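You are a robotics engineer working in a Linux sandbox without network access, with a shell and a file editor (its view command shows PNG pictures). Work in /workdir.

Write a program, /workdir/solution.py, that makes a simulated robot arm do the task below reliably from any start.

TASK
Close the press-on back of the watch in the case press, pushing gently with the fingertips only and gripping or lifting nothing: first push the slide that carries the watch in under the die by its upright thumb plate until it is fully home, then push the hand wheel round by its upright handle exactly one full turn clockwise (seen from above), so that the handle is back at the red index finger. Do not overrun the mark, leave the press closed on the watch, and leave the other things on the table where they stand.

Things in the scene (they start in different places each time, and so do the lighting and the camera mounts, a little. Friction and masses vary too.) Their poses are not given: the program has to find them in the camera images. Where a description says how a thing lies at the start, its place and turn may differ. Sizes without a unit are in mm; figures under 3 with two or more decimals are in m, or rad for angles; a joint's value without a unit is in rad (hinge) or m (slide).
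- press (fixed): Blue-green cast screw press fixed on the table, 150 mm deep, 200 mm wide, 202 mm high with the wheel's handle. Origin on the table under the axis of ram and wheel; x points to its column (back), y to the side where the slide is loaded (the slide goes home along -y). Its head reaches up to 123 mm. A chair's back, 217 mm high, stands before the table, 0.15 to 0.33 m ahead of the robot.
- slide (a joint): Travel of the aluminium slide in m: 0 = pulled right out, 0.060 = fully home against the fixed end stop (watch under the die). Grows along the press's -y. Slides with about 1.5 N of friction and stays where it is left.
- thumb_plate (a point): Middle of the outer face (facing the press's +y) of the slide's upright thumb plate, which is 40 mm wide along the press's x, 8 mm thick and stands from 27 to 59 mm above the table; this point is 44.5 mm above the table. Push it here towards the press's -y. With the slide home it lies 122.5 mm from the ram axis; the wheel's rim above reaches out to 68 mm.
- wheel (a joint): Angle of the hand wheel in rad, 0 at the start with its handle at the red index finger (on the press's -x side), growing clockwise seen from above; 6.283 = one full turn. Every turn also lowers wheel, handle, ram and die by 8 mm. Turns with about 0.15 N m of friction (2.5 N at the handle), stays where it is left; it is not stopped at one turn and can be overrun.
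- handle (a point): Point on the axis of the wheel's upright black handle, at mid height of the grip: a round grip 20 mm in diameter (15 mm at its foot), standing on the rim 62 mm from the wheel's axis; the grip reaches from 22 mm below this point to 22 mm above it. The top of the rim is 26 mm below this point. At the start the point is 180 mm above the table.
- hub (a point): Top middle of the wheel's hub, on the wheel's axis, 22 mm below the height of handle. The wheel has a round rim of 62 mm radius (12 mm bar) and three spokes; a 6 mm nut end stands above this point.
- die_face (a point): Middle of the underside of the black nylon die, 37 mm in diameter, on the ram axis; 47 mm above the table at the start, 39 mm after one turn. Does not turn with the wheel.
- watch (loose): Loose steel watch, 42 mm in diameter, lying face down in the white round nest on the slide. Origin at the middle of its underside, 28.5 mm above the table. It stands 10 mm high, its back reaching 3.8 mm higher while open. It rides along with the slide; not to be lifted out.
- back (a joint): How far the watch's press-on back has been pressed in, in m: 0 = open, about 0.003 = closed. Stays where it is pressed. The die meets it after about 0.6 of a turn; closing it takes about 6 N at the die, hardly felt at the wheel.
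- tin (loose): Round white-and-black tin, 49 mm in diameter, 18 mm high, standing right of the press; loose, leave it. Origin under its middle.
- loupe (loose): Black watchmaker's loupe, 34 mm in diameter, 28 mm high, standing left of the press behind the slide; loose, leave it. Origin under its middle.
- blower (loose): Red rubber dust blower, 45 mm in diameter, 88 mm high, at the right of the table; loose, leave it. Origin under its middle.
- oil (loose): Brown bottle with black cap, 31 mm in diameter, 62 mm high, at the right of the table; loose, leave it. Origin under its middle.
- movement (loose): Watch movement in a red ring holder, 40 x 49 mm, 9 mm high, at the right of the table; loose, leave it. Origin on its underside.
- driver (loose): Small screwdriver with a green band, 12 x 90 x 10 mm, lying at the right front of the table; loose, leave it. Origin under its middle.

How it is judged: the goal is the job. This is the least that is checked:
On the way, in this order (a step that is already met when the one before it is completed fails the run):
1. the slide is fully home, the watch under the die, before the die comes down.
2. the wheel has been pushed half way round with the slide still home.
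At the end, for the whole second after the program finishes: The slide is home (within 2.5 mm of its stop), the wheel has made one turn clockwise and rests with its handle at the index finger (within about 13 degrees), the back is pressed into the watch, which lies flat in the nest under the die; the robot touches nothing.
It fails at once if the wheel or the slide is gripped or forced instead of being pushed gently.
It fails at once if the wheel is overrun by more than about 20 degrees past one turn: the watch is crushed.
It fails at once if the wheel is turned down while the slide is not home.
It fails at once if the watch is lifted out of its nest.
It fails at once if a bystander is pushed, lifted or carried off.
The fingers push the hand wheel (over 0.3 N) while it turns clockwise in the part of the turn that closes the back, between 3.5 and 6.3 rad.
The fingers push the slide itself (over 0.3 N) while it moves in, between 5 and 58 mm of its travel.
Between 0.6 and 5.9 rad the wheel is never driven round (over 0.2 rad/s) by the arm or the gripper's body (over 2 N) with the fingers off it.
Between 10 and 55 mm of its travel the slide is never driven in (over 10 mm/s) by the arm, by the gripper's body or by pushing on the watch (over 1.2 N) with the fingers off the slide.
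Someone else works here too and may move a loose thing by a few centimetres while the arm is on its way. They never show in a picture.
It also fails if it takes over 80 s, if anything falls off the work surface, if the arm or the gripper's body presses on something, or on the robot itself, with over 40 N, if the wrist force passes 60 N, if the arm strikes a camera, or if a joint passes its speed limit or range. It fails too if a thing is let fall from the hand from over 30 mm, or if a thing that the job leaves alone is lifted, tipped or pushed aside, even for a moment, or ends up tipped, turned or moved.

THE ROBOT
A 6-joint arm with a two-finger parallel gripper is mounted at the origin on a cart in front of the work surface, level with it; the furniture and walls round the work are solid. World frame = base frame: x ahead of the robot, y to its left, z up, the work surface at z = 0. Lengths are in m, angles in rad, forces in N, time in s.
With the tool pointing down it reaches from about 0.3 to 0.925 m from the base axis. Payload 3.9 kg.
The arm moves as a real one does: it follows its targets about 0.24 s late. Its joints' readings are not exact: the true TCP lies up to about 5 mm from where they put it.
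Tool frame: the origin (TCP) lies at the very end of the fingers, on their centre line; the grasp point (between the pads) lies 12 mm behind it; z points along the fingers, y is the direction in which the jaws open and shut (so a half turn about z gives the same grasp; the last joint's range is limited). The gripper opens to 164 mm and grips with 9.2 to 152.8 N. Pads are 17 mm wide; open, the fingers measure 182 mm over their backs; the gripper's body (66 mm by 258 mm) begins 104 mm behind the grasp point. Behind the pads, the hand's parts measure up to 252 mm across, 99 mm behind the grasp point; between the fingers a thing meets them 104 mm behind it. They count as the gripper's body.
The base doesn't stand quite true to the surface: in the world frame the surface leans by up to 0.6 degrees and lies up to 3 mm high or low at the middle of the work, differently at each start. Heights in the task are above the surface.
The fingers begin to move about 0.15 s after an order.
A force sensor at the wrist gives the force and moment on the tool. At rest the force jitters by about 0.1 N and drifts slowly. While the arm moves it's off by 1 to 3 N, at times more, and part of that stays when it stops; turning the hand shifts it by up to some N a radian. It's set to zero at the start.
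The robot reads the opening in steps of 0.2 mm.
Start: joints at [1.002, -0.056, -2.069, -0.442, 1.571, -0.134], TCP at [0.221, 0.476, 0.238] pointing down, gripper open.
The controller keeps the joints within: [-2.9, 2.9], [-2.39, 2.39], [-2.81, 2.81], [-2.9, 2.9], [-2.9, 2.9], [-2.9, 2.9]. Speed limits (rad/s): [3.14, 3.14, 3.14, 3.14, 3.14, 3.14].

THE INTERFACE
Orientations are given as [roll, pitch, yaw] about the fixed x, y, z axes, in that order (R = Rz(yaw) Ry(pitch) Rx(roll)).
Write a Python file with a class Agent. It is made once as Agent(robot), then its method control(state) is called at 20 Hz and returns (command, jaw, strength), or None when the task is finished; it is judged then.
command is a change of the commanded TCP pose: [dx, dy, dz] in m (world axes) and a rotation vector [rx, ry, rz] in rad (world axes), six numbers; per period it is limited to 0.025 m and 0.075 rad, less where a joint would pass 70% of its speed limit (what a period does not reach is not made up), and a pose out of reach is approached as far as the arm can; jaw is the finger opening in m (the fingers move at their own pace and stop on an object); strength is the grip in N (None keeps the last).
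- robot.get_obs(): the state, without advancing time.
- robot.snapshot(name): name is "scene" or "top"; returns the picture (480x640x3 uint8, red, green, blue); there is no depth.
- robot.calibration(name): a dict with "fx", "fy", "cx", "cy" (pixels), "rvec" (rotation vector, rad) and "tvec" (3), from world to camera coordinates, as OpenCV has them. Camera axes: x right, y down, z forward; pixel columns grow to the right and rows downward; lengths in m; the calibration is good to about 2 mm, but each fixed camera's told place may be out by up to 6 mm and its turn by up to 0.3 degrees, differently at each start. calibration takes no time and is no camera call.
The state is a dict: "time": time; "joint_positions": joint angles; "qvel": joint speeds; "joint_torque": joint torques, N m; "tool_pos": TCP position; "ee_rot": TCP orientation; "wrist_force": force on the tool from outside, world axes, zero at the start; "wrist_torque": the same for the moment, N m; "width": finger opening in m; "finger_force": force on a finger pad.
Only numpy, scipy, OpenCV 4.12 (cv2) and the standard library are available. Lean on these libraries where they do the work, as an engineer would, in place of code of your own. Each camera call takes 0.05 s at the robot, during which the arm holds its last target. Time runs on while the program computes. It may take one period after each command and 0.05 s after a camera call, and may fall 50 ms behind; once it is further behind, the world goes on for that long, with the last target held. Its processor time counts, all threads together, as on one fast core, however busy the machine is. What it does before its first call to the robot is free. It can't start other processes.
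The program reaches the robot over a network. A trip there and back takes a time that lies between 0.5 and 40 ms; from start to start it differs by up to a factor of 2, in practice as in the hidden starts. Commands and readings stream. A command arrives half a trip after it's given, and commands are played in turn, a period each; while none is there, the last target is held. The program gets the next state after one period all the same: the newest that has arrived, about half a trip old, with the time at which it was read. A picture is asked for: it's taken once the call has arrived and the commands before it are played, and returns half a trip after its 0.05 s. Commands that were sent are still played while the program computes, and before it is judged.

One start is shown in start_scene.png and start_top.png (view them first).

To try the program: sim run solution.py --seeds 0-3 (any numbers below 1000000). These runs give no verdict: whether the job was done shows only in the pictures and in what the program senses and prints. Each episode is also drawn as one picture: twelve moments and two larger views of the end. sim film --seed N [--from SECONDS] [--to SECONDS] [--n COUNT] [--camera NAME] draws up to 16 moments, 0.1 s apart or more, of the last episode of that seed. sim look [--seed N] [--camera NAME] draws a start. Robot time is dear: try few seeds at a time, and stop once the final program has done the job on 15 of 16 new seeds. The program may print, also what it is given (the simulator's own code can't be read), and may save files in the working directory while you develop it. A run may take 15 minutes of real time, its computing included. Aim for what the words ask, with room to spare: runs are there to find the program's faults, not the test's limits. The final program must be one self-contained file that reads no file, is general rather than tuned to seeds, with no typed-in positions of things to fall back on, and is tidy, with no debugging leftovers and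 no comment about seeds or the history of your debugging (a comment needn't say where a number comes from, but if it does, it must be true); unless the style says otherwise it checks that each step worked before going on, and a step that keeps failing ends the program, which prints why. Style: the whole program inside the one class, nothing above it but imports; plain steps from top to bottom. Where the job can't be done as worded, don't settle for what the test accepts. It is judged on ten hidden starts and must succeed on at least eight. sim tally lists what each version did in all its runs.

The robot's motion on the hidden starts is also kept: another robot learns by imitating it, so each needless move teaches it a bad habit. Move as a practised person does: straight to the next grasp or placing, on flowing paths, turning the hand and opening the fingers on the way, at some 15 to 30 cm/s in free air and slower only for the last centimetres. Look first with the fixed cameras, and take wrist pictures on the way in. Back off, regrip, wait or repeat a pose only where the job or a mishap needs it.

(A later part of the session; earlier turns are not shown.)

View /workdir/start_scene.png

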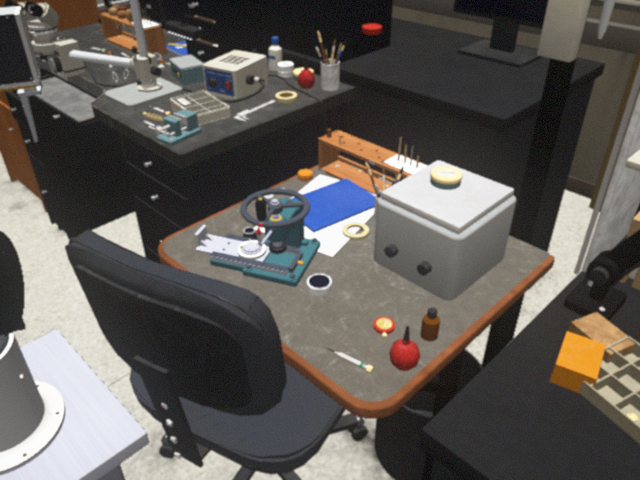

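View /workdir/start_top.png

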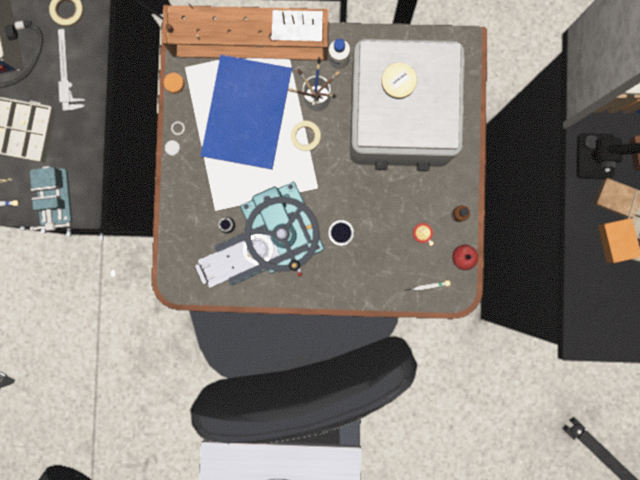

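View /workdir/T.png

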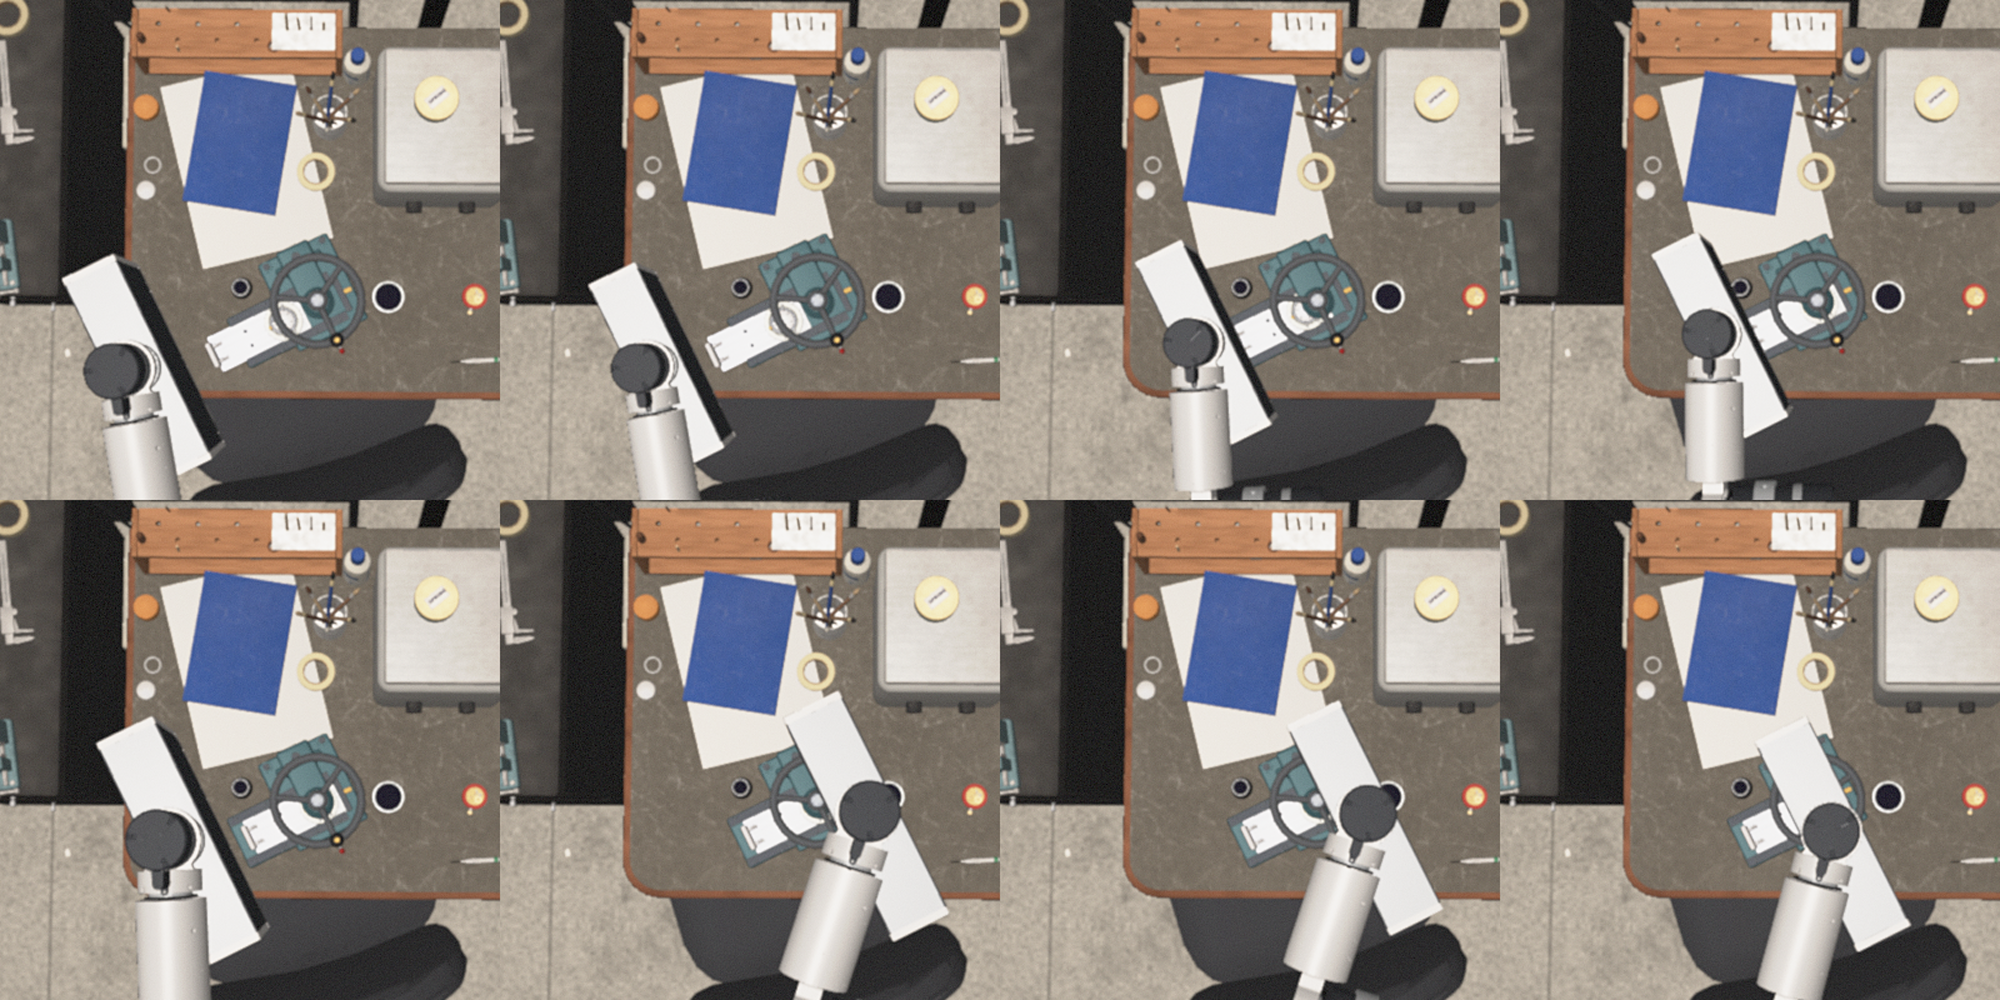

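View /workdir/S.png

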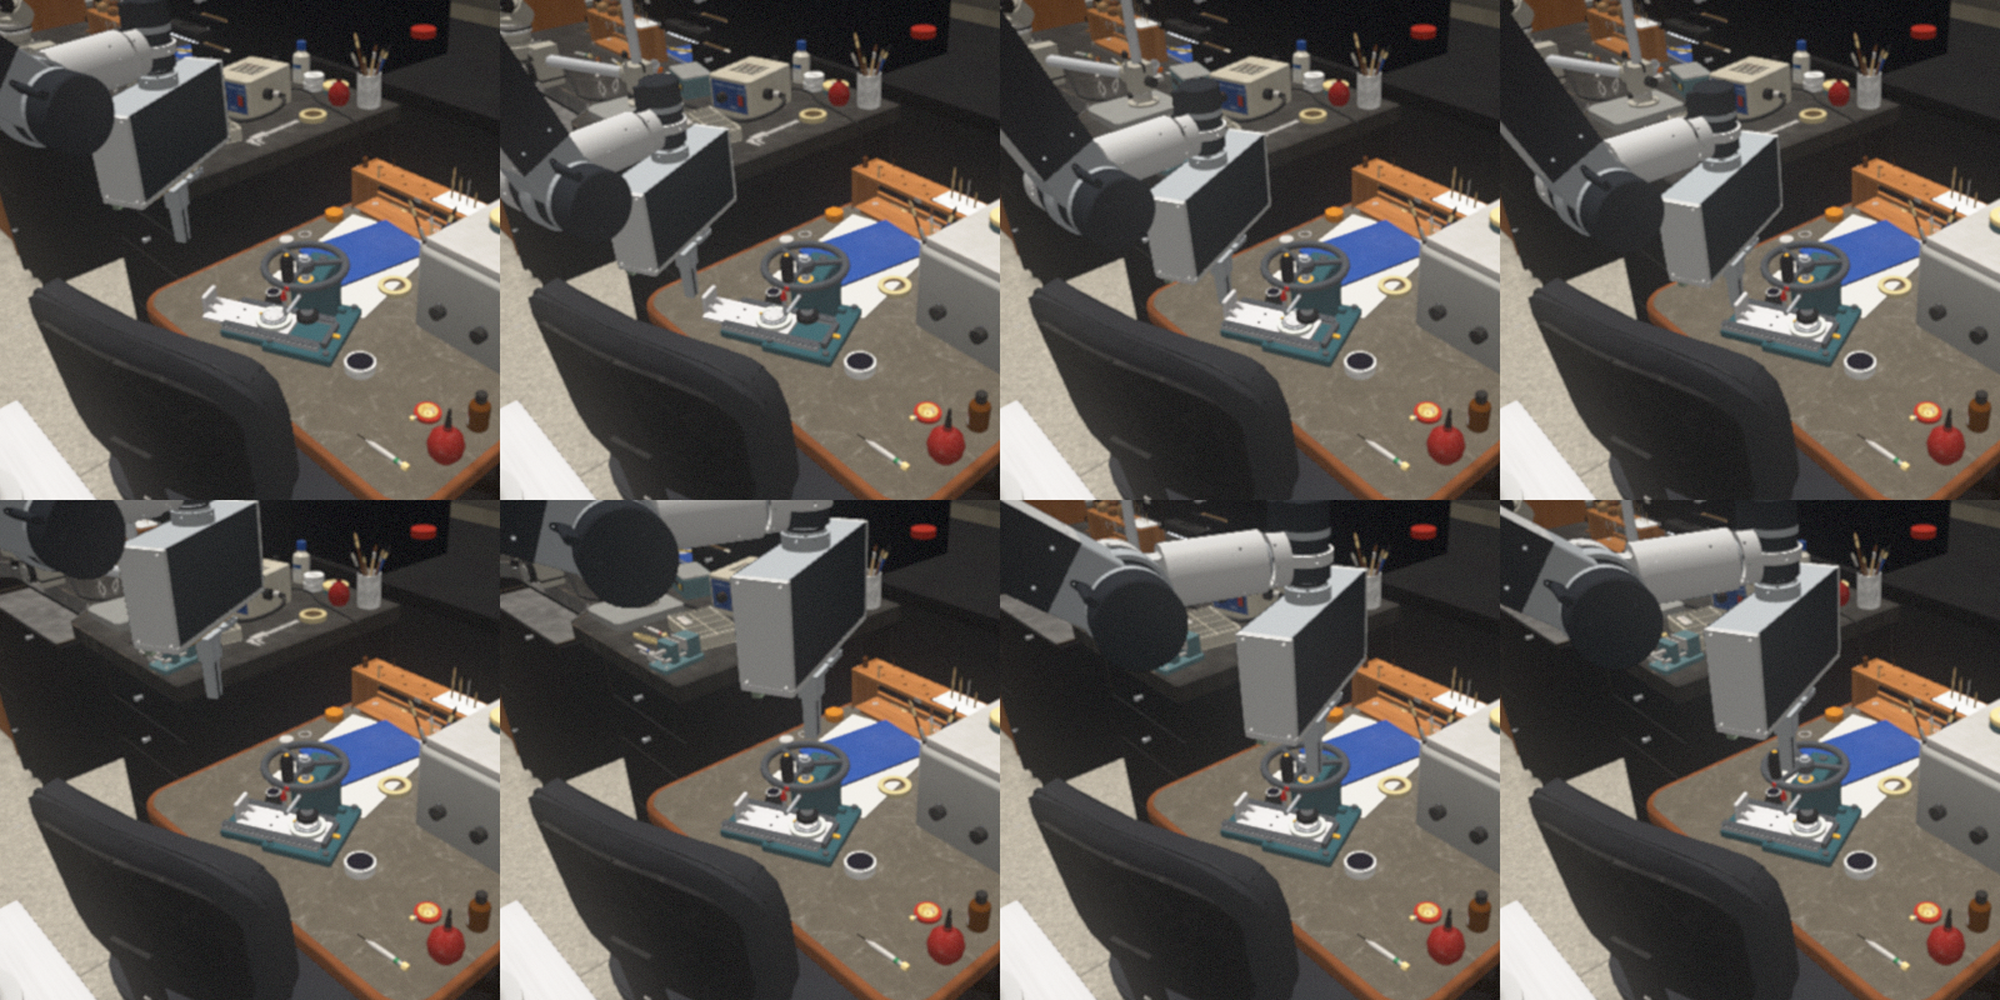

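```bash
cd /workdir; cat > solution.py <<'E'
import cv2
import numpy as np
from scipy.interpolate import BSpline
from scipy.spatial.transform import Rotation


class Agent:
    """Pushes the slide home, then the hand wheel once round, with the shut fingertips.

    Lengths are in m, angles in rad, forces in N. Places near the press are given in the
    press frame: origin under the ram, x towards the column, y towards the pulled-out slide.
    """

    # The press.
    HANDLE_ORBIT = 0.062
    HANDLE_RADIUS = 0.010
    CAP_Z = 0.202            # brass cap on top of the handle, before turning
    NUT_Z = 0.164            # bright nut end on the hub
    PITCH = 0.008            # the wheel sinks this much in a turn
    PLATE_TOP_Z = 0.059
    PLATE_HOME_Y = 0.1225
    SLIDE_TRAVEL = 0.060
    TURN = 2 * np.pi

    # The hand.
    TIP_HALF = np.array([0.0085, 0.009])   # shut fingertips: across the pads, along the jaws
    WRIST_LIMIT = 2.78
    STRENGTH = 20.0
    SLIDE_PUSH_Z = 0.043
    WHEEL_PUSH_Z = 0.178

    # Motion and feeling.
    DT = 0.05
    FREE_SPEED = 0.28
    ACCEL = 0.55
    TOUCH_SPEED = 0.035
    SLIDE_SPEED = 0.08
    CREEP_SPEED = 0.003
    WHEEL_RATE = 1.2
    RUN_UP = 0.2             # the fingers join the handle's circle this angle behind it
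    TOUCH_FORCE = 0.25       # on a finger pad
    STOP_FORCE = 0.6         # on a finger pad, over the sliding friction
    JAM_FORCE = 14.0         # at the wrist
    ANGLE_TOLERANCE = np.radians(7)
    TRIES = 3

    def __init__(self, robot):
        self.robot = robot
        self.steps = self.job()

    def control(self, state):
        self.state = state
        return next(self.steps, None)

    # ------------------------------------------------------------------ the job

    def job(self):
        self.target = np.array(self.state["tool_pos"], float)
        self.yaw = self.state["ee_rot"][2]
        self.speed = 0.0
        self.wrist_zero = self.state["joint_positions"][5] + self.yaw - self.bearing(self.target)

        # 1. Find the press and its thumb plate.
        for _ in range(self.TRIES):
            plate_y = self.find_press()
            if plate_y is not None:
                break
        else:
            print("Stopped: the press was not found in the pictures.")
            return

        # 2. Push the slide home.
        for _ in range(self.TRIES):
            yield from self.go_behind_plate(plate_y)
            if (yield from self.push_slide(plate_y)):
                break
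            yield from self.back_away_from_plate()
            plate_y = self.find_plate(self.look("top"))
            if plate_y is None:
                print("Stopped: the slide did not go home and its thumb plate is not to be seen.")
                return
        else:
            print("Stopped: the slide does not go home against its stop.")
            return

        # 3. Push the wheel round, lift the fingers clear and see where the handle stands.
        angle = 0.0
        yield from self.go_from_plate_to_handle()
        for attempt in range(self.TRIES):
            if attempt:
                yield from self.go_down_behind_handle(angle)
            felt_angle = yield from self.push_wheel(angle)
            yield from self.lift_off_handle()
            angle = self.find_wheel_angle(felt_angle)
            if angle is None:
                print("Stopped: the handle is not to be seen, so the turn cannot be checked.")
                return
            if angle > self.TURN + self.ANGLE_TOLERANCE:
                print(f"Stopped: the wheel has overrun the mark, to {np.degrees(angle):.0f} degrees.")
                return
            if angle > self.TURN - self.ANGLE_TOLERANCE:
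                print(f"Done: slide home, wheel turned {np.degrees(angle):.1f} degrees.")
                return
        print(f"Stopped: the wheel does not go past {np.degrees(angle):.0f} degrees.")

    # ------------------------------------------------------------------ the slide

    def go_behind_plate(self, plate_y):
        """Swoop down onto the slide's line, the wide hand turned across it to clear the wheel."""
        end_y = plate_y + self.TIP_HALF[0] + 0.014
        lead_in = min(0.09, 0.4 * np.linalg.norm(self.target - self.world(0, end_y, self.SLIDE_PUSH_Z)))
        yield from self.glide([self.world(0, end_y + lead_in, self.SLIDE_PUSH_Z + 0.2 * lead_in),
                               self.world(0, end_y + 0.3 * lead_in, self.SLIDE_PUSH_Z),
                               self.world(0, end_y, self.SLIDE_PUSH_Z)],
                              self.press_yaw + np.pi / 2, self.TOUCH_SPEED)

    def push_slide(self, plate_y):
        """Push until the end stop is felt. True if it came after the travel the camera saw was left."""
        travel = plate_y - self.PLATE_HOME_Y
        inward = -self.axes[:, 1]

        # Feel for the plate; the touch tells how far off the stop is.
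        speed = self.TOUCH_SPEED if travel > 0.03 else self.CREEP_SPEED
        free_y = self.tip_y()
        while self.state["finger_force"] < self.TOUCH_FORCE:
            free_y = self.tip_y()
            if free_y < plate_y - 0.012 or self.jammed():
                return False
            yield self.step(self.target + inward * speed * self.DT)
        stop_y = (free_y + self.tip_y()) / 2 - travel

        # Push, slowing to a creep, since the stop is hard and the arm follows late.
        forces = [self.state["finger_force"]]
        while len(forces) < 4 or forces[-1] < np.median(forces) + self.STOP_FORCE:
            left = self.local(self.target)[1] - stop_y
            if left < -0.006 or self.jammed():
                return False
            braking = np.sqrt(self.ACCEL * max(left - 0.003, 0) / 2)
            speed = max(min(self.SLIDE_SPEED, self.speed + self.ACCEL * self.DT / 2, braking), self.CREEP_SPEED)
            yield self.step(self.target + inward * speed * self.DT)
            forces.append(self.state["finger_force"])
        if abs(self.tip_y() - stop_y) > 0.005:
            return False

        # The stop places the press along its y more exactly than the cameras do.
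        self.origin -= inward * (self.tip_y() - self.TIP_HALF[0] - self.PLATE_HOME_Y)
        return True

    def back_away_from_plate(self):
        """Draw the hand back until the top camera sees the slide again."""
        clear_y = self.PLATE_HOME_Y + self.SLIDE_TRAVEL + 0.07
        self.speed = 0.0
        yield from self.glide([self.target + 0.03 * self.axes[:, 1], self.world(0, clear_y, 0.09)], self.yaw)
        yield from self.settle()

    # ------------------------------------------------------------------ the wheel

    def go_from_plate_to_handle(self):
        """Rise outside the rim, cross over the hub and curl in behind the handle."""
        yield self.step(self.target + 0.003 * self.axes[:, 1])
        start, yaw = self.pushing_pose(-self.RUN_UP)
        over_z = self.NUT_Z + 0.028
        yield from self.glide([self.world(0, self.PLATE_HOME_Y + 0.028, self.SLIDE_PUSH_Z + 0.008),
                               self.world(0, self.PLATE_HOME_Y + 0.015, over_z),
                               self.world(-0.005, 0.06, over_z),
                               self.world(-0.015, -0.055, over_z),
                               start - 0.025 * self.axes[:, 1],
                               start], yaw, self.TOUCH_SPEED)

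    def go_down_behind_handle(self, angle):
        start, yaw = self.pushing_pose(angle - 2 * self.RUN_UP)
        above = np.r_[start[:2], self.target[2]]
        yield from self.glide([(self.target + above) / 2, above], yaw)
        yield from self.glide([(above + start) / 2, start], yaw)
        self.path_angle = angle - 2 * self.RUN_UP

    def pushing_pose(self, angle):
        """TCP place and yaw at which the fingertips touch the back of the handle at a wheel angle.

        The hand turns with the wheel to keep a flat face on the handle. The wrist cannot make a
        whole turn, so the square tip rolls onto its next face around the first quarter, where the
        wheel's radius lies along the press's y and is known by touch.
        """
        handle = self.world(-self.HANDLE_ORBIT * np.cos(angle), self.HANDLE_ORBIT * np.sin(angle),
                            self.WHEEL_PUSH_Z - self.PITCH * angle / self.TURN)
        heading = self.press_yaw + np.pi / 2 - angle
        roll = np.pi / 2 * self.ease((angle - np.pi / 2) / (0.75 * np.pi) + 0.5)
        mid_yaw = self.wrist_zero + self.bearing(handle)
        yaw = np.clip(heading + roll, mid_yaw - self.WRIST_LIMIT, mid_yaw + self.WRIST_LIMIT)
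        ahead = np.array([np.cos(heading - yaw), np.sin(heading - yaw)])
        contact = self.TIP_HALF * np.tanh(4 * ahead)
        to_handle = np.r_[contact + self.HANDLE_RADIUS * ahead, 0]
        return handle - Rotation.from_euler("z", yaw).apply(to_handle), yaw

    def push_wheel(self, handle_angle):
        """Push the handle on to the mark, unless it jams or is lost. Returns where it was last felt."""
        angle = getattr(self, "path_angle", -self.RUN_UP)
        felt_angle = handle_angle
        rate = self.speed / self.HANDLE_ORBIT
        while angle < self.TURN:
            top_rate = self.WHEEL_RATE if felt_angle > handle_angle else self.TOUCH_SPEED / self.HANDLE_ORBIT
            rate = min(top_rate, rate + 2 * self.DT, np.sqrt(3 * (self.TURN - angle)))
            angle = min(angle + rate * self.DT, self.TURN)
            yield self.step(*self.pushing_pose(angle))
            if self.state["finger_force"] > self.TOUCH_FORCE:
                felt_angle = angle
            if self.jammed() or angle - felt_angle > 1.0:
                break
        else:
            yield from self.settle()
        self.heading = self.press_yaw + np.pi / 2 - angle
        return felt_angle

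    def lift_off_handle(self):
        here = np.array(self.state["tool_pos"])
        back = -np.array([np.cos(self.heading), np.sin(self.heading), 0])
        self.speed = 0.0
        yield from self.glide([here + 0.014 * back, np.r_[(here + 0.018 * back)[:2], self.CAP_Z + 0.03]], self.yaw)
        yield from self.settle(0.01)

    # ------------------------------------------------------------------ moving

    def step(self, target, yaw=None):
        """The command that takes the commanded pose to the given one in a period, jaws shut."""
        yaw = self.yaw if yaw is None else yaw
        command = np.r_[target - self.target, 0, 0, yaw - self.yaw]
        self.speed = np.linalg.norm(command[:3]) / self.DT
        self.target, self.yaw = target, yaw
        return command, 0.0, self.STRENGTH

    def glide(self, guide_points, yaw, end_speed=0.0):
        """Follow a B-spline shaped by the guide points to the last of them, turning on the way."""
        points = np.vstack([self.target, *guide_points])
        degree = min(3, len(points) - 1)
        knots = np.r_[[0] * degree, np.linspace(0, 1, len(points) - degree + 1), [1] * degree]
        path = BSpline(knots, points, degree)
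        u = np.linspace(0, 1, 200)
        ds = np.linalg.norm(np.diff(path(u), axis=0), axis=1)
        s = np.r_[0, np.cumsum(ds)]
        curvature = np.linalg.norm(np.cross(path(u, 1), path(u, 2)), axis=1) / np.linalg.norm(path(u, 1), axis=1) ** 3

        start_yaw = self.yaw
        top_speed = min(self.FREE_SPEED, 0.8 * s[-1] / max(abs(yaw - start_yaw), 1e-6))
        limit = np.minimum(top_speed ** 2, self.ACCEL / np.maximum(curvature, 1e-6))
        limit[0], limit[-1] = self.speed ** 2, end_speed ** 2
        speed = np.sqrt(np.min(limit + 2 * self.ACCEL * np.abs(s[:, None] - s), axis=1))
        t = np.r_[0, np.cumsum(2 * ds / (speed[1:] + speed[:-1]))]

        for now in np.linspace(0, t[-1], int(np.ceil(t[-1] / self.DT)) + 1)[1:]:
            turned = self.ease(np.interp(now, t, s) / s[-1])
            yield self.step(path(np.interp(now, t, u)), start_yaw + (yaw - start_yaw) * turned)

    def settle(self, tolerance=0.0015):
        """Hold the target until the arm has caught up with it."""
        for _ in range(15):
            if np.linalg.norm(self.state["tool_pos"] - self.target) < tolerance:
                return
            yield self.step(self.target)

    def jammed(self):
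        return np.linalg.norm(self.state["wrist_force"]) > self.JAM_FORCE

    def world(self, x, y, z):
        return self.origin + self.axes @ (x, y, z)

    def local(self, point):
        return self.axes.T @ (point - self.origin)

    def tip_y(self):
        return self.local(self.state["tool_pos"])[1]

    @staticmethod
    def bearing(point):
        return np.arctan2(point[1], point[0])

    @staticmethod
    def ease(x):
        x = np.clip(x, 0, 1)
        return x * x * (3 - 2 * x)

    # ------------------------------------------------------------------ seeing

    def find_press(self):
        """Set the press frame from both cameras. Returns the thumb plate's y, or None."""
        top, scene = self.look("top"), self.look("scene")

        # Roughly: where the table, within the arm's reach, is most blue-green.
        hsv = cv2.cvtColor(cv2.GaussianBlur(top["image"], (0, 0), 1), cv2.COLOR_RGB2HSV)
        teal = cv2.inRange(hsv, (70, 40, 30), (102, 255, 255)).astype(np.float32)
        rough, _ = self.best_place(top, [(cv2.blur(teal, (61, 61)), 0.08)], np.zeros(2), 0.3, 0.925, 0.005)

        # Exactly: the handle's cap and the hub's nut, one orbit apart, give place and turn.
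        cap = self.find_cap(top, rough, 0, 0.14, self.CAP_Z)
        if cap is None:
            return None
        bright = self.spots(top["image"].min(axis=2), 3.0)
        self.top_hub, _ = self.best_place(top, [(bright, self.NUT_Z)], cap, 0.054, 0.070, 0.0004)
        if abs(np.linalg.norm(self.top_hub - cap) - self.HANDLE_ORBIT) > 0.004:
            return None
        self.press_yaw = self.bearing(self.top_hub - cap)
        self.axes = Rotation.from_euler("z", self.press_yaw).as_matrix()
        to_hub = self.HANDLE_ORBIT * self.axes[:2, 0]

        # The cameras' errors are their own, so the point nearest both lines of sight beats either.
        scene_cap = self.find_cap(scene, cap, 0, 0.035, self.CAP_Z)
        if scene_cap is None:
            return None
        self.scene_hub = scene_cap + to_hub
        rows, values = [np.array([[0, 0, 2.0]])], [[2.0 * self.CAP_Z]]
        for view, seen in ((top, cap), (scene, scene_cap)):
            point = np.r_[seen, self.CAP_Z]
            sight = (point - view["place"]) / np.linalg.norm(point - view["place"])
            rows.append(np.eye(3) - np.outer(sight, sight))
            values.append(rows[-1] @ point)
        fused_cap = np.linalg.lstsq(np.vstack(rows), np.concatenate(values), rcond=None)[0]
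        self.origin = np.r_[fused_cap[:2] + to_hub, 0]
        return self.find_plate(top)

    def find_plate(self, top):
        """The y of the thumb plate's outer face, where the bright slide ends, or None."""
        out_y = self.PLATE_HOME_Y + self.SLIDE_TRAVEL
        ys = np.arange(self.PLATE_HOME_Y - 0.02, out_y + 0.015, 0.00025)
        grid = np.stack(np.meshgrid(np.linspace(-0.014, 0.014, 15), ys), axis=-1)
        white = top["image"].min(axis=2).astype(np.float32)
        strip = self.sample(top, white, self.top_hub + grid @ self.axes[:2, :2].T, self.PLATE_TOP_Z)
        profile = np.median(strip, axis=1)
        slide, table = np.percentile(profile, 90), profile[-20:].mean()
        edge_y = ys[np.flatnonzero(profile >= (slide + table) / 2)[-1]]
        if slide - table < 30 or not self.PLATE_HOME_Y - 0.005 < edge_y < out_y + 0.005:
            return None
        return min(edge_y, out_y)

    def find_wheel_angle(self, felt_angle):
        """The wheel's angle from the scene camera, in the turn nearest the felt one, or None."""
        cap_z = self.CAP_Z - self.PITCH * felt_angle / self.TURN
        for _ in range(self.TRIES):
            cap = self.find_cap(self.look("scene"), self.scene_hub,
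                                self.HANDLE_ORBIT - 0.01, self.HANDLE_ORBIT + 0.01, cap_z)
            if cap is not None:
                angle = self.press_yaw - self.bearing(self.scene_hub - cap)
                return angle + self.TURN * np.round((felt_angle - angle) / self.TURN)
        return None

    def find_cap(self, view, centre, near, far, z):
        """The xy of the handle's cap, a small yellow spot on a black grip, or None."""
        image = view["image"].astype(np.float32)
        yellow = self.spots(image[..., :2].min(axis=2) - image[..., 2], 1.5)
        shade = cv2.morphologyEx(cv2.blur(image.max(axis=2), (2, 2)), cv2.MORPH_OPEN, np.ones((9, 9)))
        on_grip, _ = self.best_place(view, [(yellow, z), (-0.5 * shade, z - 0.02)], centre, near, far, 0.001)
        cap, strength = self.best_place(view, [(yellow, z)], on_grip, 0, 0.005, 0.0002)
        return cap if strength > 8 else None

    def best_place(self, view, layers, centre, near, far, spacing):
        """The xy in a ring round the centre where the (score image, height) layers sum highest."""
        line = np.arange(-far, far + spacing, spacing)
        offsets = np.stack(np.meshgrid(line, line), axis=-1)
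        score = sum(self.sample(view, image, centre + offsets, z) for image, z in layers)
        distance = np.linalg.norm(offsets, axis=-1)
        score[(distance < near) | (distance > far)] = -np.inf
        best = np.unravel_index(score.argmax(), score.shape)
        return centre + offsets[best], score[best]

    def look(self, name):
        c = self.robot.calibration(name)
        turn, shift = Rotation.from_rotvec(np.ravel(c["rvec"])).as_matrix(), np.ravel(c["tvec"])
        lens = np.array([[c["fx"], 0, c["cx"]], [0, c["fy"], c["cy"]], [0, 0, 1]])
        return {"image": self.robot.snapshot(name), "projection": lens @ np.c_[turn, shift], "place": -turn.T @ shift}

    @staticmethod
    def sample(view, image, places, z):
        """The image's values at a grid of world xy places at height z."""
        p = view["projection"]
        pixels = cv2.perspectiveTransform(places, np.c_[p[:, :2], p[:, 2] * z + p[:, 3]])
        return cv2.remap(image, pixels.astype(np.float32), None, cv2.INTER_LANCZOS4)

    @staticmethod
    def spots(image, sigma):
        """Difference of Gaussians: high on bright spots of about sigma pixels."""
        image = image.astype(np.float32)
        return cv2.GaussianBlur(image, (0, 0), sigma) - cv2.GaussianBlur(image, (0, 0), 2 * sigma)
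E
cat > off.py <<'E'
import pickle,numpy as np,time,glob,sys
from solution import Agent
class R:
    def __init__(s,d):s.d=d
    def snapshot(s,n):return s.d[n][0]
    def calibration(s,n):return s.d[n][1]
class A(Agent):
    def best_place(s,*a):
        r=super().best_place(*a); s.sc.append(round(float(r[1]))); return r
for f in sorted(glob.glob('d/s*.pkl')):
    a=A(R(pickle.load(open(f,'rb'))));a.sc=[];t=time.process_time();y=a.find_press();t=time.process_time()-t
    print(f,round(y*1e3,2),a.origin.round(4),((a.origin[:2]-a.top_hub)*1e3).round(1),round(np.degrees(a.press_yaw),1),round(np.degrees(a.find_wheel_angle(0)),1),a.sc,round(t,3))
E
sed 's/return min(edge_y, out_y)/return edge_y/' solution.py > sol_raw.py; sed 's/from solution/from sol_raw/' off.py | python3 -
```

```text
d/s0.pkl 182.75 [ 0.5597 -0.0353  0.    ] [0.5 1.7] 26.6 0.1 [114, 12, 36, 58, 10, 30, 9, 30] 0.24
d/s1.pkl 182.25 [0.5676 0.0182 0.    ] [ 4.6 -2.4] 26.2 -0.0 [115, 9, 31, 47, 20, 35, 20, 35] 0.217
Traceback (most recent call last):
  File "<stdin>", line 12, in <module>
TypeError: unsupported operand type(s) for *: 'NoneType' and 'float'
```

```bash
cd /workdir; sed -i 's/y=a.find_press();/y=a.find_press() or 0;/; s/^    print(f,round/    if not y: print(f,a.sc,a.pl);continue\n    print(f,round/; s/; return r/; s.pl.append(r[0].round(3)); return r/; s/a.sc=\[\]/a.sc=[];a.pl=[]/' off.py;  sed 's/from solution/from sol_raw/' off.py | python3 -
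```

```text
d/s0.pkl 182.75 [ 0.5597 -0.0353  0.    ] [0.5 1.7] 26.6 0.1 [114, 12, 36, 58, 10, 30, 9, 30] 0.28
d/s1.pkl 182.25 [0.5676 0.0182 0.    ] [ 4.6 -2.4] 26.2 -0.0 [115, 9, 31, 47, 20, 35, 20, 35] 0.268
d/s10.pkl [101, 1, 30, 41] [array([ 0.555, -0.075]), array([ 0.461, -0.087]), array([ 0.461, -0.087]), array([ 0.499, -0.048])]
d/s11.pkl 181.0 [ 0.5395 -0.0181  0.    ] [ 0.5 -1.1] 24.7 0.1 [125, 8, 34, 59, 24, 37, 24, 37] 0.264
d/s2.pkl 183.25 [ 0.5272 -0.0412  0.    ] [-3.6  2. ] 20.8 -0.0 [124, 6, 33, 53, 30, 40, 30, 40] 0.272
d/s3.pkl 180.75 [ 0.532  -0.0379  0.    ] [-1.8  0.7] 13.9 0.0 [116, 4, 30, 47, 21, 33, 21, 33] 0.261
d/s4.pkl 182.5 [ 0.5506 -0.0268  0.    ] [1.8 0.2] 27.7 0.0 [124, 7, 31, 40, 9, 30, 9, 30] 0.255
d/s5.pkl [125, 7, 36, 41] [array([ 0.585, -0.085]), array([ 0.492, -0.089]), array([ 0.492, -0.089]), array([ 0.528, -0.049])]
d/s6.pkl 183.0 [0.5694 0.0187 0.    ] [2.2 4.1] 24.4 -0.0 [120, -7, 27, 38, 14, 30, 14, 30] 0.265
d/s7.pkl 182.5 [ 0.5484 -0.0515  0.    ] [0.6 0.7] 22.9 -0.0 [131, 5, 34, 42, 17, 38, 17, 38] 0.226
d/s8.pkl 182.25 [0.5591 0.0141 0.    ] [ 2.7 -0.5] 20.7 0.1 [71, 3, 28, 43, 13, 28, 13, 28] 0.22
d/s9.pkl 181.5 [ 0.5881 -0.0542  0.    ] [-1.9  2.2] 20.3 -0.0 [132, 5, 33, 44, 28, 38, 28, 38] 0.217
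```

```bash
cd /workdir; python3 - <<'E'
s=open('solution.py').read()
s=s.replace('''        bright = self.spots(top["image"].min(axis=2), 3.0)
        self.top_hub, _ = self.best_place(top, [(bright, self.NUT_Z)], cap, 0.054, 0.070, 0.0004)
''','''        white = cv2.GaussianBlur(top["image"].min(axis=2).astype(np.float32), (0, 0), 1)
        ring = cv2.circle(np.zeros((15, 15), np.uint8), (7, 7), 7, 1)
        on_nut, _ = self.best_place(top, [(white - cv2.dilate(white, ring), self.NUT_Z)], cap, 0.05, 0.075, 0.001)
        self.top_hub, _ = self.best_place(top, [(self.spots(white, 2.8), self.NUT_Z)], on_nut, 0, 0.005, 0.0002)
''')
s=s.replace('''        self.origin -= inward * (self.tip_y()''','''        self.origin -= inward * (self.tip_y()''')
open('solution.py','w').write(s)
s=open('off.py').read()
s=s.replace("r=super().best_place(*a);","""r=super().best_place(*a); v,L,c,n,f,sp=a
        l=np.arange(-f,f+sp,sp);o=np.stack(np.meshgrid(l,l),-1);S=sum(s.sample(v,i,c+o,z) for i,z in L);D=np.linalg.norm(o,axis=-1)
        S[(D<n)|(D>f)|(np.linalg.norm(c+o-r[0],axis=-1)<(.015 if f<.3 else .15))]=-999
        if f>.01: s.sc.append('/%d'%S.max())
       """)
open('off.py','w').write(s)
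E
sed 's/return min(edge_y, out_y)/return edge_y/' solution.py > sol_raw.py; sed 's/from solution/from sol_raw/' off.py | python3 -
```

```text
d/s0.pkl 182.75 [ 0.5597 -0.0353  0.    ] [0.5 1.7] 26.6 0.1 ['/4', 114, '/-14', 12, 36, '/14', 100, 56, '/-15', 10, 30, '/-15', 9, 30] 0.355
d/s1.pkl 182.25 [0.5676 0.0181 0.    ] [ 4.4 -2.5] 26.1 0.1 ['/2', 115, '/-20', 9, 31, '/9', 87, 45, '/-13', 20, 35, '/-14', 20, 35] 0.345
d/s10.pkl 182.5 [ 0.5245 -0.0767  0.    ] [2.5 1.7] 7.7 0.1 ['/2', 101, '/-20', 1, 30, '/8', 72, 39, '/-27', 8, 35, '/-28', 8, 35] 0.33
d/s11.pkl 181.0 [ 0.5395 -0.0182  0.    ] [ 0.3 -1.2] 24.6 0.1 ['/4', 125, '/-14', 8, 34, '/11', 96, 56, '/-13', 24, 37, '/-10', 24, 37] 0.337
d/s2.pkl 183.25 [ 0.5271 -0.0411  0.    ] [-3.5  2.1] 20.8 -0.1 ['/57', 124, '/-9', 6, 33, '/19', 98, 51, '/-10', 30, 40, '/-10', 30, 40] 0.283
d/s3.pkl 181.0 [ 0.5321 -0.0381  0.    ] [-1.9  0.7] 13.6 0.0 ['/13', 116, '/-18', 4, 30, '/15', 97, 46, '/-11', 21, 33, '/-12', 21, 33] 0.258
d/s4.pkl 182.5 [ 0.5506 -0.0268  0.    ] [2.  0.4] 27.7 0.1 ['/87', 124, '/-9', 7, 31, '/10', 79, 39, '/-20', 9, 30, '/-16', 9, 30] 0.263
d/s5.pkl 182.0 [ 0.5525 -0.0855  0.    ] [0.1 0.1] 3.0 0.0 ['/73', 125, '/-19', 7, 36, '/26', 85, 36, '/-8', 30, 41, '/-2', 30, 41] 0.272
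d/s6.pkl 182.5 [0.5693 0.0189 0.    ] [2.3 4.1] 24.6 0.0 ['/76', 120, '/-19', -7, 27, '/17', 86, 37, '/-16', 14, 30, '/-12', 15, 30] 0.269
d/s7.pkl 182.25 [ 0.5483 -0.0513  0.    ] [0.7 0.7] 23.1 0.0 ['/111', 131, '/-4', 5, 34, '/9', 81, 41, '/-13', 17, 38, '/-13', 17, 38] 0.305
d/s8.pkl 182.0 [0.559  0.0143 0.    ] [ 2.8 -0.5] 20.9 -0.0 ['/60', 71, '/-13', 3, 28, '/33', 97, 42, '/-17', 13, 28, '/-12', 13, 28] 0.324
d/s9.pkl 181.25 [ 0.588  -0.0539  0.    ] [-1.8  2.3] 20.6 0.0 ['/72', 132, '/-12', 5, 33, '/18', 95, 43, '/-1', 28, 38, '/-6', 29, 38] 0.282
```

```bash
cd /workdir; python3 - <<'E'
import pickle,cv2,numpy as np
L=[]
for i in (7,8,4,0):
    im=pickle.load(open('d/s%d.pkl'%i,'rb'))['top'][0]
    hsv=cv2.cvtColor(cv2.GaussianBlur(im,(0,0),1),cv2.COLOR_RGB2HSV)
    t=cv2.inRange(hsv,(70,40,30),(102,255,255))
    r,g,b=cv2.split(cv2.GaussianBlur(im.astype(np.float32),(0,0),1))
    n=np.clip((g-r-np.abs(b-g))*6,0,255).astype(np.uint8)
    L.append(np.hstack([im[...,::-1],cv2.merge([t]*3),cv2.merge([n]*3)]))
cv2.imwrite('Z.png',cv2.resize(np.vstack(L),None,fx=.75,fy=.75,interpolation=cv2.INTER_AREA))
E
```

View /workdir/Z.png

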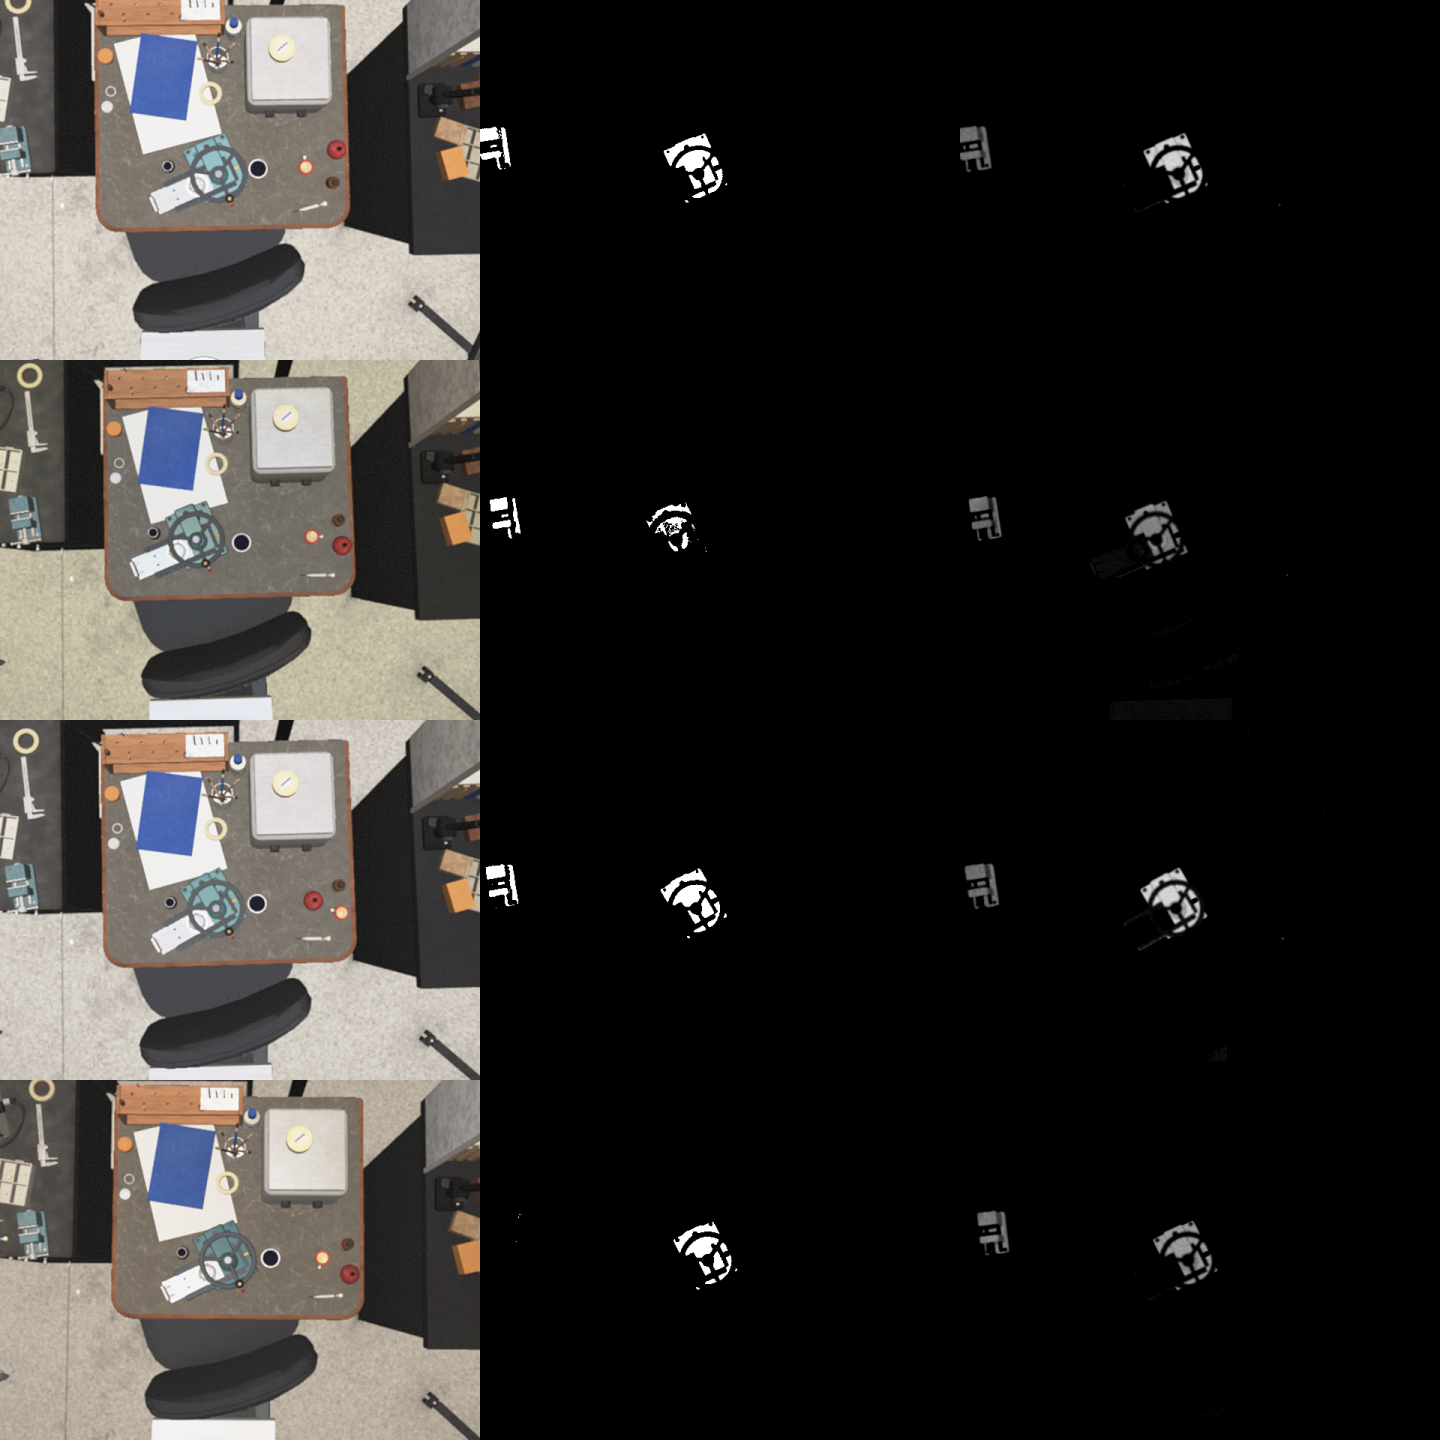

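```bash
cd /workdir; python3 - <<'E'
s=open('solution.py').read()
a=s.index('        hsv = cv2'); b=s.index('\n        # Exactly')
s=s[:a]+'''        red, green, blue = cv2.split(cv2.GaussianBlur(top["image"].astype(np.float32), (0, 0), 1))
        teal = np.clip(green - red - np.abs(blue - green), 0, 20)
        teal = cv2.blur(teal, (75, 75), borderType=cv2.BORDER_CONSTANT)
        rough, _ = self.best_place(top, [(teal, 0.08)], np.zeros(2), 0.3, 0.925, 0.01)
'''+s[b:]
s=s.replace('''        self.path_angle = angle - 2 * self.RUN_UP
''','')
s=s.replace('angle - 2 * self.RUN_UP','angle - self.RUN_UP')
s=s.replace('getattr(self, "path_angle", -self.RUN_UP)','handle_angle - self.RUN_UP')
s=s.replace('RUN_UP = 0.2             #','RUN_UP = 0.25            #')
open('solution.py','w').write(s)
E
sed -i "s/'\/%d'/'\/%.1f'/; s/round(float(r\[1\]))/round(float(r[1]),1)/" off.py; python3 off.py
cat > tail.py <<'E'

import pickle
_A=Agent
class Agent(_A):
    def __init__(s,r):
        super().__init__(r); s.log=[]; s.views=[]; s.o0=None
    def look(s,n):
        v=super().look(n); s.views.append((n,v,s.robot.calibration(n))); return v
    def control(s,st):
        c=super().control(st)
        if s.o0 is None: s.o0=s.origin.copy()
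        g=s.steps;n=''
        if g.gi_yieldfrom is not None: n=g.gi_yieldfrom.__name__
        s.log.append((st,s.target.copy(),s.yaw,n))
        if c is None:
            k='%.4f'%s.views[0][2]['tvec'][0]
            t=s.robot.snapshot('top')
            pickle.dump((s.log,s.views,s.origin,s.axes,t),open('/workdir/d/L%s.pkl'%k,'wb'))
            o={}
            for st,_,_,n in s.log:
                e=o.setdefault(n,[st['time'],0,0]);e[1]=max(e[1],np.linalg.norm(st['wrist_force']));e[2]=max(e[2],st['finger_force'])
            print(k,'yaw %.0f'%np.degrees(s.press_yaw),s.origin.round(3),'dy %.1f'%(s.local(s.o0)[1]*1e3),'q6 %.2f %.2f'%(min(l[0]['joint_positions'][5] for l in s.log),max(l[0]['joint_positions'][5] for l in s.log)))
            print(' | '.join('%s t%.1f W%.1f F%.1f'%(n[:12],*e) for n,e in o.items()))
        return c
E
cat > show.py <<'E'
import pickle,sys,numpy as np
log,v,o,A,t=pickle.load(open('d/L%s.pkl'%sys.argv[1],'rb'))
t0,t1,k=float(sys.argv[2]),float(sys.argv[3]),int(sys.argv[4])
np.set_printoptions(suppress=True,linewidth=200)
for st,p,y,n in log[::k]:
    if t0<=st['time']<=t1: print('%.2f'%st['time'],n[:10],(A.T@(p-o)*1e3).round(1),(A.T@(st['tool_pos']-o)*1e3).round(1),(A.T@st['wrist_force']).round(1),'%.2f %.2f'%(st['joint_positions'][5],st['finger_force']))
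E
cat solution.py tail.py > dbg.py; sim run dbg.py --seeds 0
```

```text
d/s0.pkl 182.5 [ 0.5597 -0.0353  0.    ] [0.5 1.7] 26.6 0.1 ['/4.2', 7.8, '/-14.3', 12.4, 35.9, '/14.5', 99.7, 56.2, '/-15.9', 9.7, 30.0, '/-15.9', 9.5, 30.0] 0.18
d/s1.pkl 182.25 [0.5676 0.0181 0.    ] [ 4.4 -2.5] 26.1 0.1 ['/2.7', 9.2, '/-20.4', 9.1, 31.0, '/9.4', 86.9, 45.2, '/-13.7', 20.3, 34.5, '/-14.2', 20.0, 34.5] 0.153
d/s10.pkl 182.5 [ 0.5245 -0.0767  0.    ] [2.5 1.7] 7.7 0.1 ['/3.0', 7.7, '/-20.5', 1.1, 30.2, '/8.7', 72.3, 39.1, '/-28.0', 7.8, 35.4, '/-28.1', 7.5, 35.4] 0.163
d/s11.pkl 181.0 [ 0.5395 -0.0182  0.    ] [ 0.3 -1.2] 24.6 0.1 ['/4.2', 7.2, '/-14.2', 7.9, 33.6, '/11.7', 95.9, 56.5, '/-13.4', 23.8, 37.0, '/-10.9', 23.5, 37.0] 0.173
d/s2.pkl 182.5 [ 0.5271 -0.0411  0.    ] [-3.5  2.1] 20.8 -0.1 ['/4.2', 7.7, '/-9.9', 5.8, 33.3, '/19.1', 97.9, 51.4, '/-10.6', 29.8, 39.6, '/-10.9', 29.7, 39.6] 0.165
d/s3.pkl 181.0 [ 0.5321 -0.0381  0.    ] [-1.9  0.7] 13.6 0.0 ['/3.8', 7.3, '/-18.8', 3.9, 30.1, '/15.7', 97.1, 46.3, '/-11.8', 21.0, 33.5, '/-12.3', 20.8, 33.5] 0.18
d/s4.pkl 182.5 [ 0.5506 -0.0268  0.    ] [2.  0.4] 27.7 0.1 ['/4.6', 9.5, '/-9.7', 6.9, 30.9, '/10.9', 78.8, 38.6, '/-20.5', 9.1, 29.8, '/-16.2', 9.1, 29.8] 0.16
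d/s5.pkl 182.0 [ 0.5525 -0.0855  0.    ] [0.1 0.1] 3.0 0.0 ['/4.1', 9.0, '/-19.9', 6.7, 35.8, '/26.9', 85.1, 36.4, '/-8.6', 30.1, 41.1, '/-2.6', 30.0, 41.1] 0.14
d/s6.pkl 182.5 [0.5693 0.0189 0.    ] [2.3 4.1] 24.6 0.0 ['/4.1', 6.8, '/-19.1', -7.0, 27.3, '/17.9', 86.4, 37.1, '/-16.1', 14.5, 30.0, '/-12.2', 14.5, 30.0] 0.153
d/s7.pkl 182.25 [ 0.5483 -0.0513  0.    ] [0.7 0.7] 23.1 0.0 ['/4.5', 8.6, '/-4.6', 5.5, 33.6, '/9.3', 80.7, 40.7, '/-13.6', 17.2, 38.1, '/-13.5', 17.0, 38.1] 0.158
d/s8.pkl 182.0 [0.559  0.0143 0.    ] [ 2.8 -0.5] 20.9 -0.0 ['/3.9', 7.8, '/-13.0', 2.5, 27.6, '/33.2', 96.6, 42.4, '/-17.9', 12.9, 28.1, '/-12.1', 12.9, 28.1] 0.159
d/s9.pkl 181.25 [ 0.588  -0.0539  0.    ] [-1.8  2.3] 20.6 0.0 ['/3.9', 7.9, '/-12.2', 5.4, 32.9, '/18.1', 94.7, 43.0, '/-2.0', 28.3, 38.4, '/-6.2', 28.6, 38.4] 0.169
seed 0: ran (16.2 s, 0.08 s of it while the program computed)
  peaks (forces smoothed over 0.04 s; joint_speed as a share of its limit): {'wrist_N': 11.14, 'joint_speed': 0.42}
  printed:
    Done: slide home, wheel turned 360.1 degrees.
    -0.0628 yaw 26 [ 0.561 -0.038  0.   ] dy 2.5 q6 -2.59 2.39
    go_behind_pl t0.0 W2.1 F0.0 | push_slide t2.3 W3.5 F1.0 | go_from_plat t5.3 W5.9 F2.5 | push_wheel t7.3 W11.4 F3.9 | lift_off_han t13.9 W5.8 F1.5 |  t14.8 W1.9 F0.0
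seed 0 drawn, picture: /workdir/pics/film_14_0.png
1 run
```

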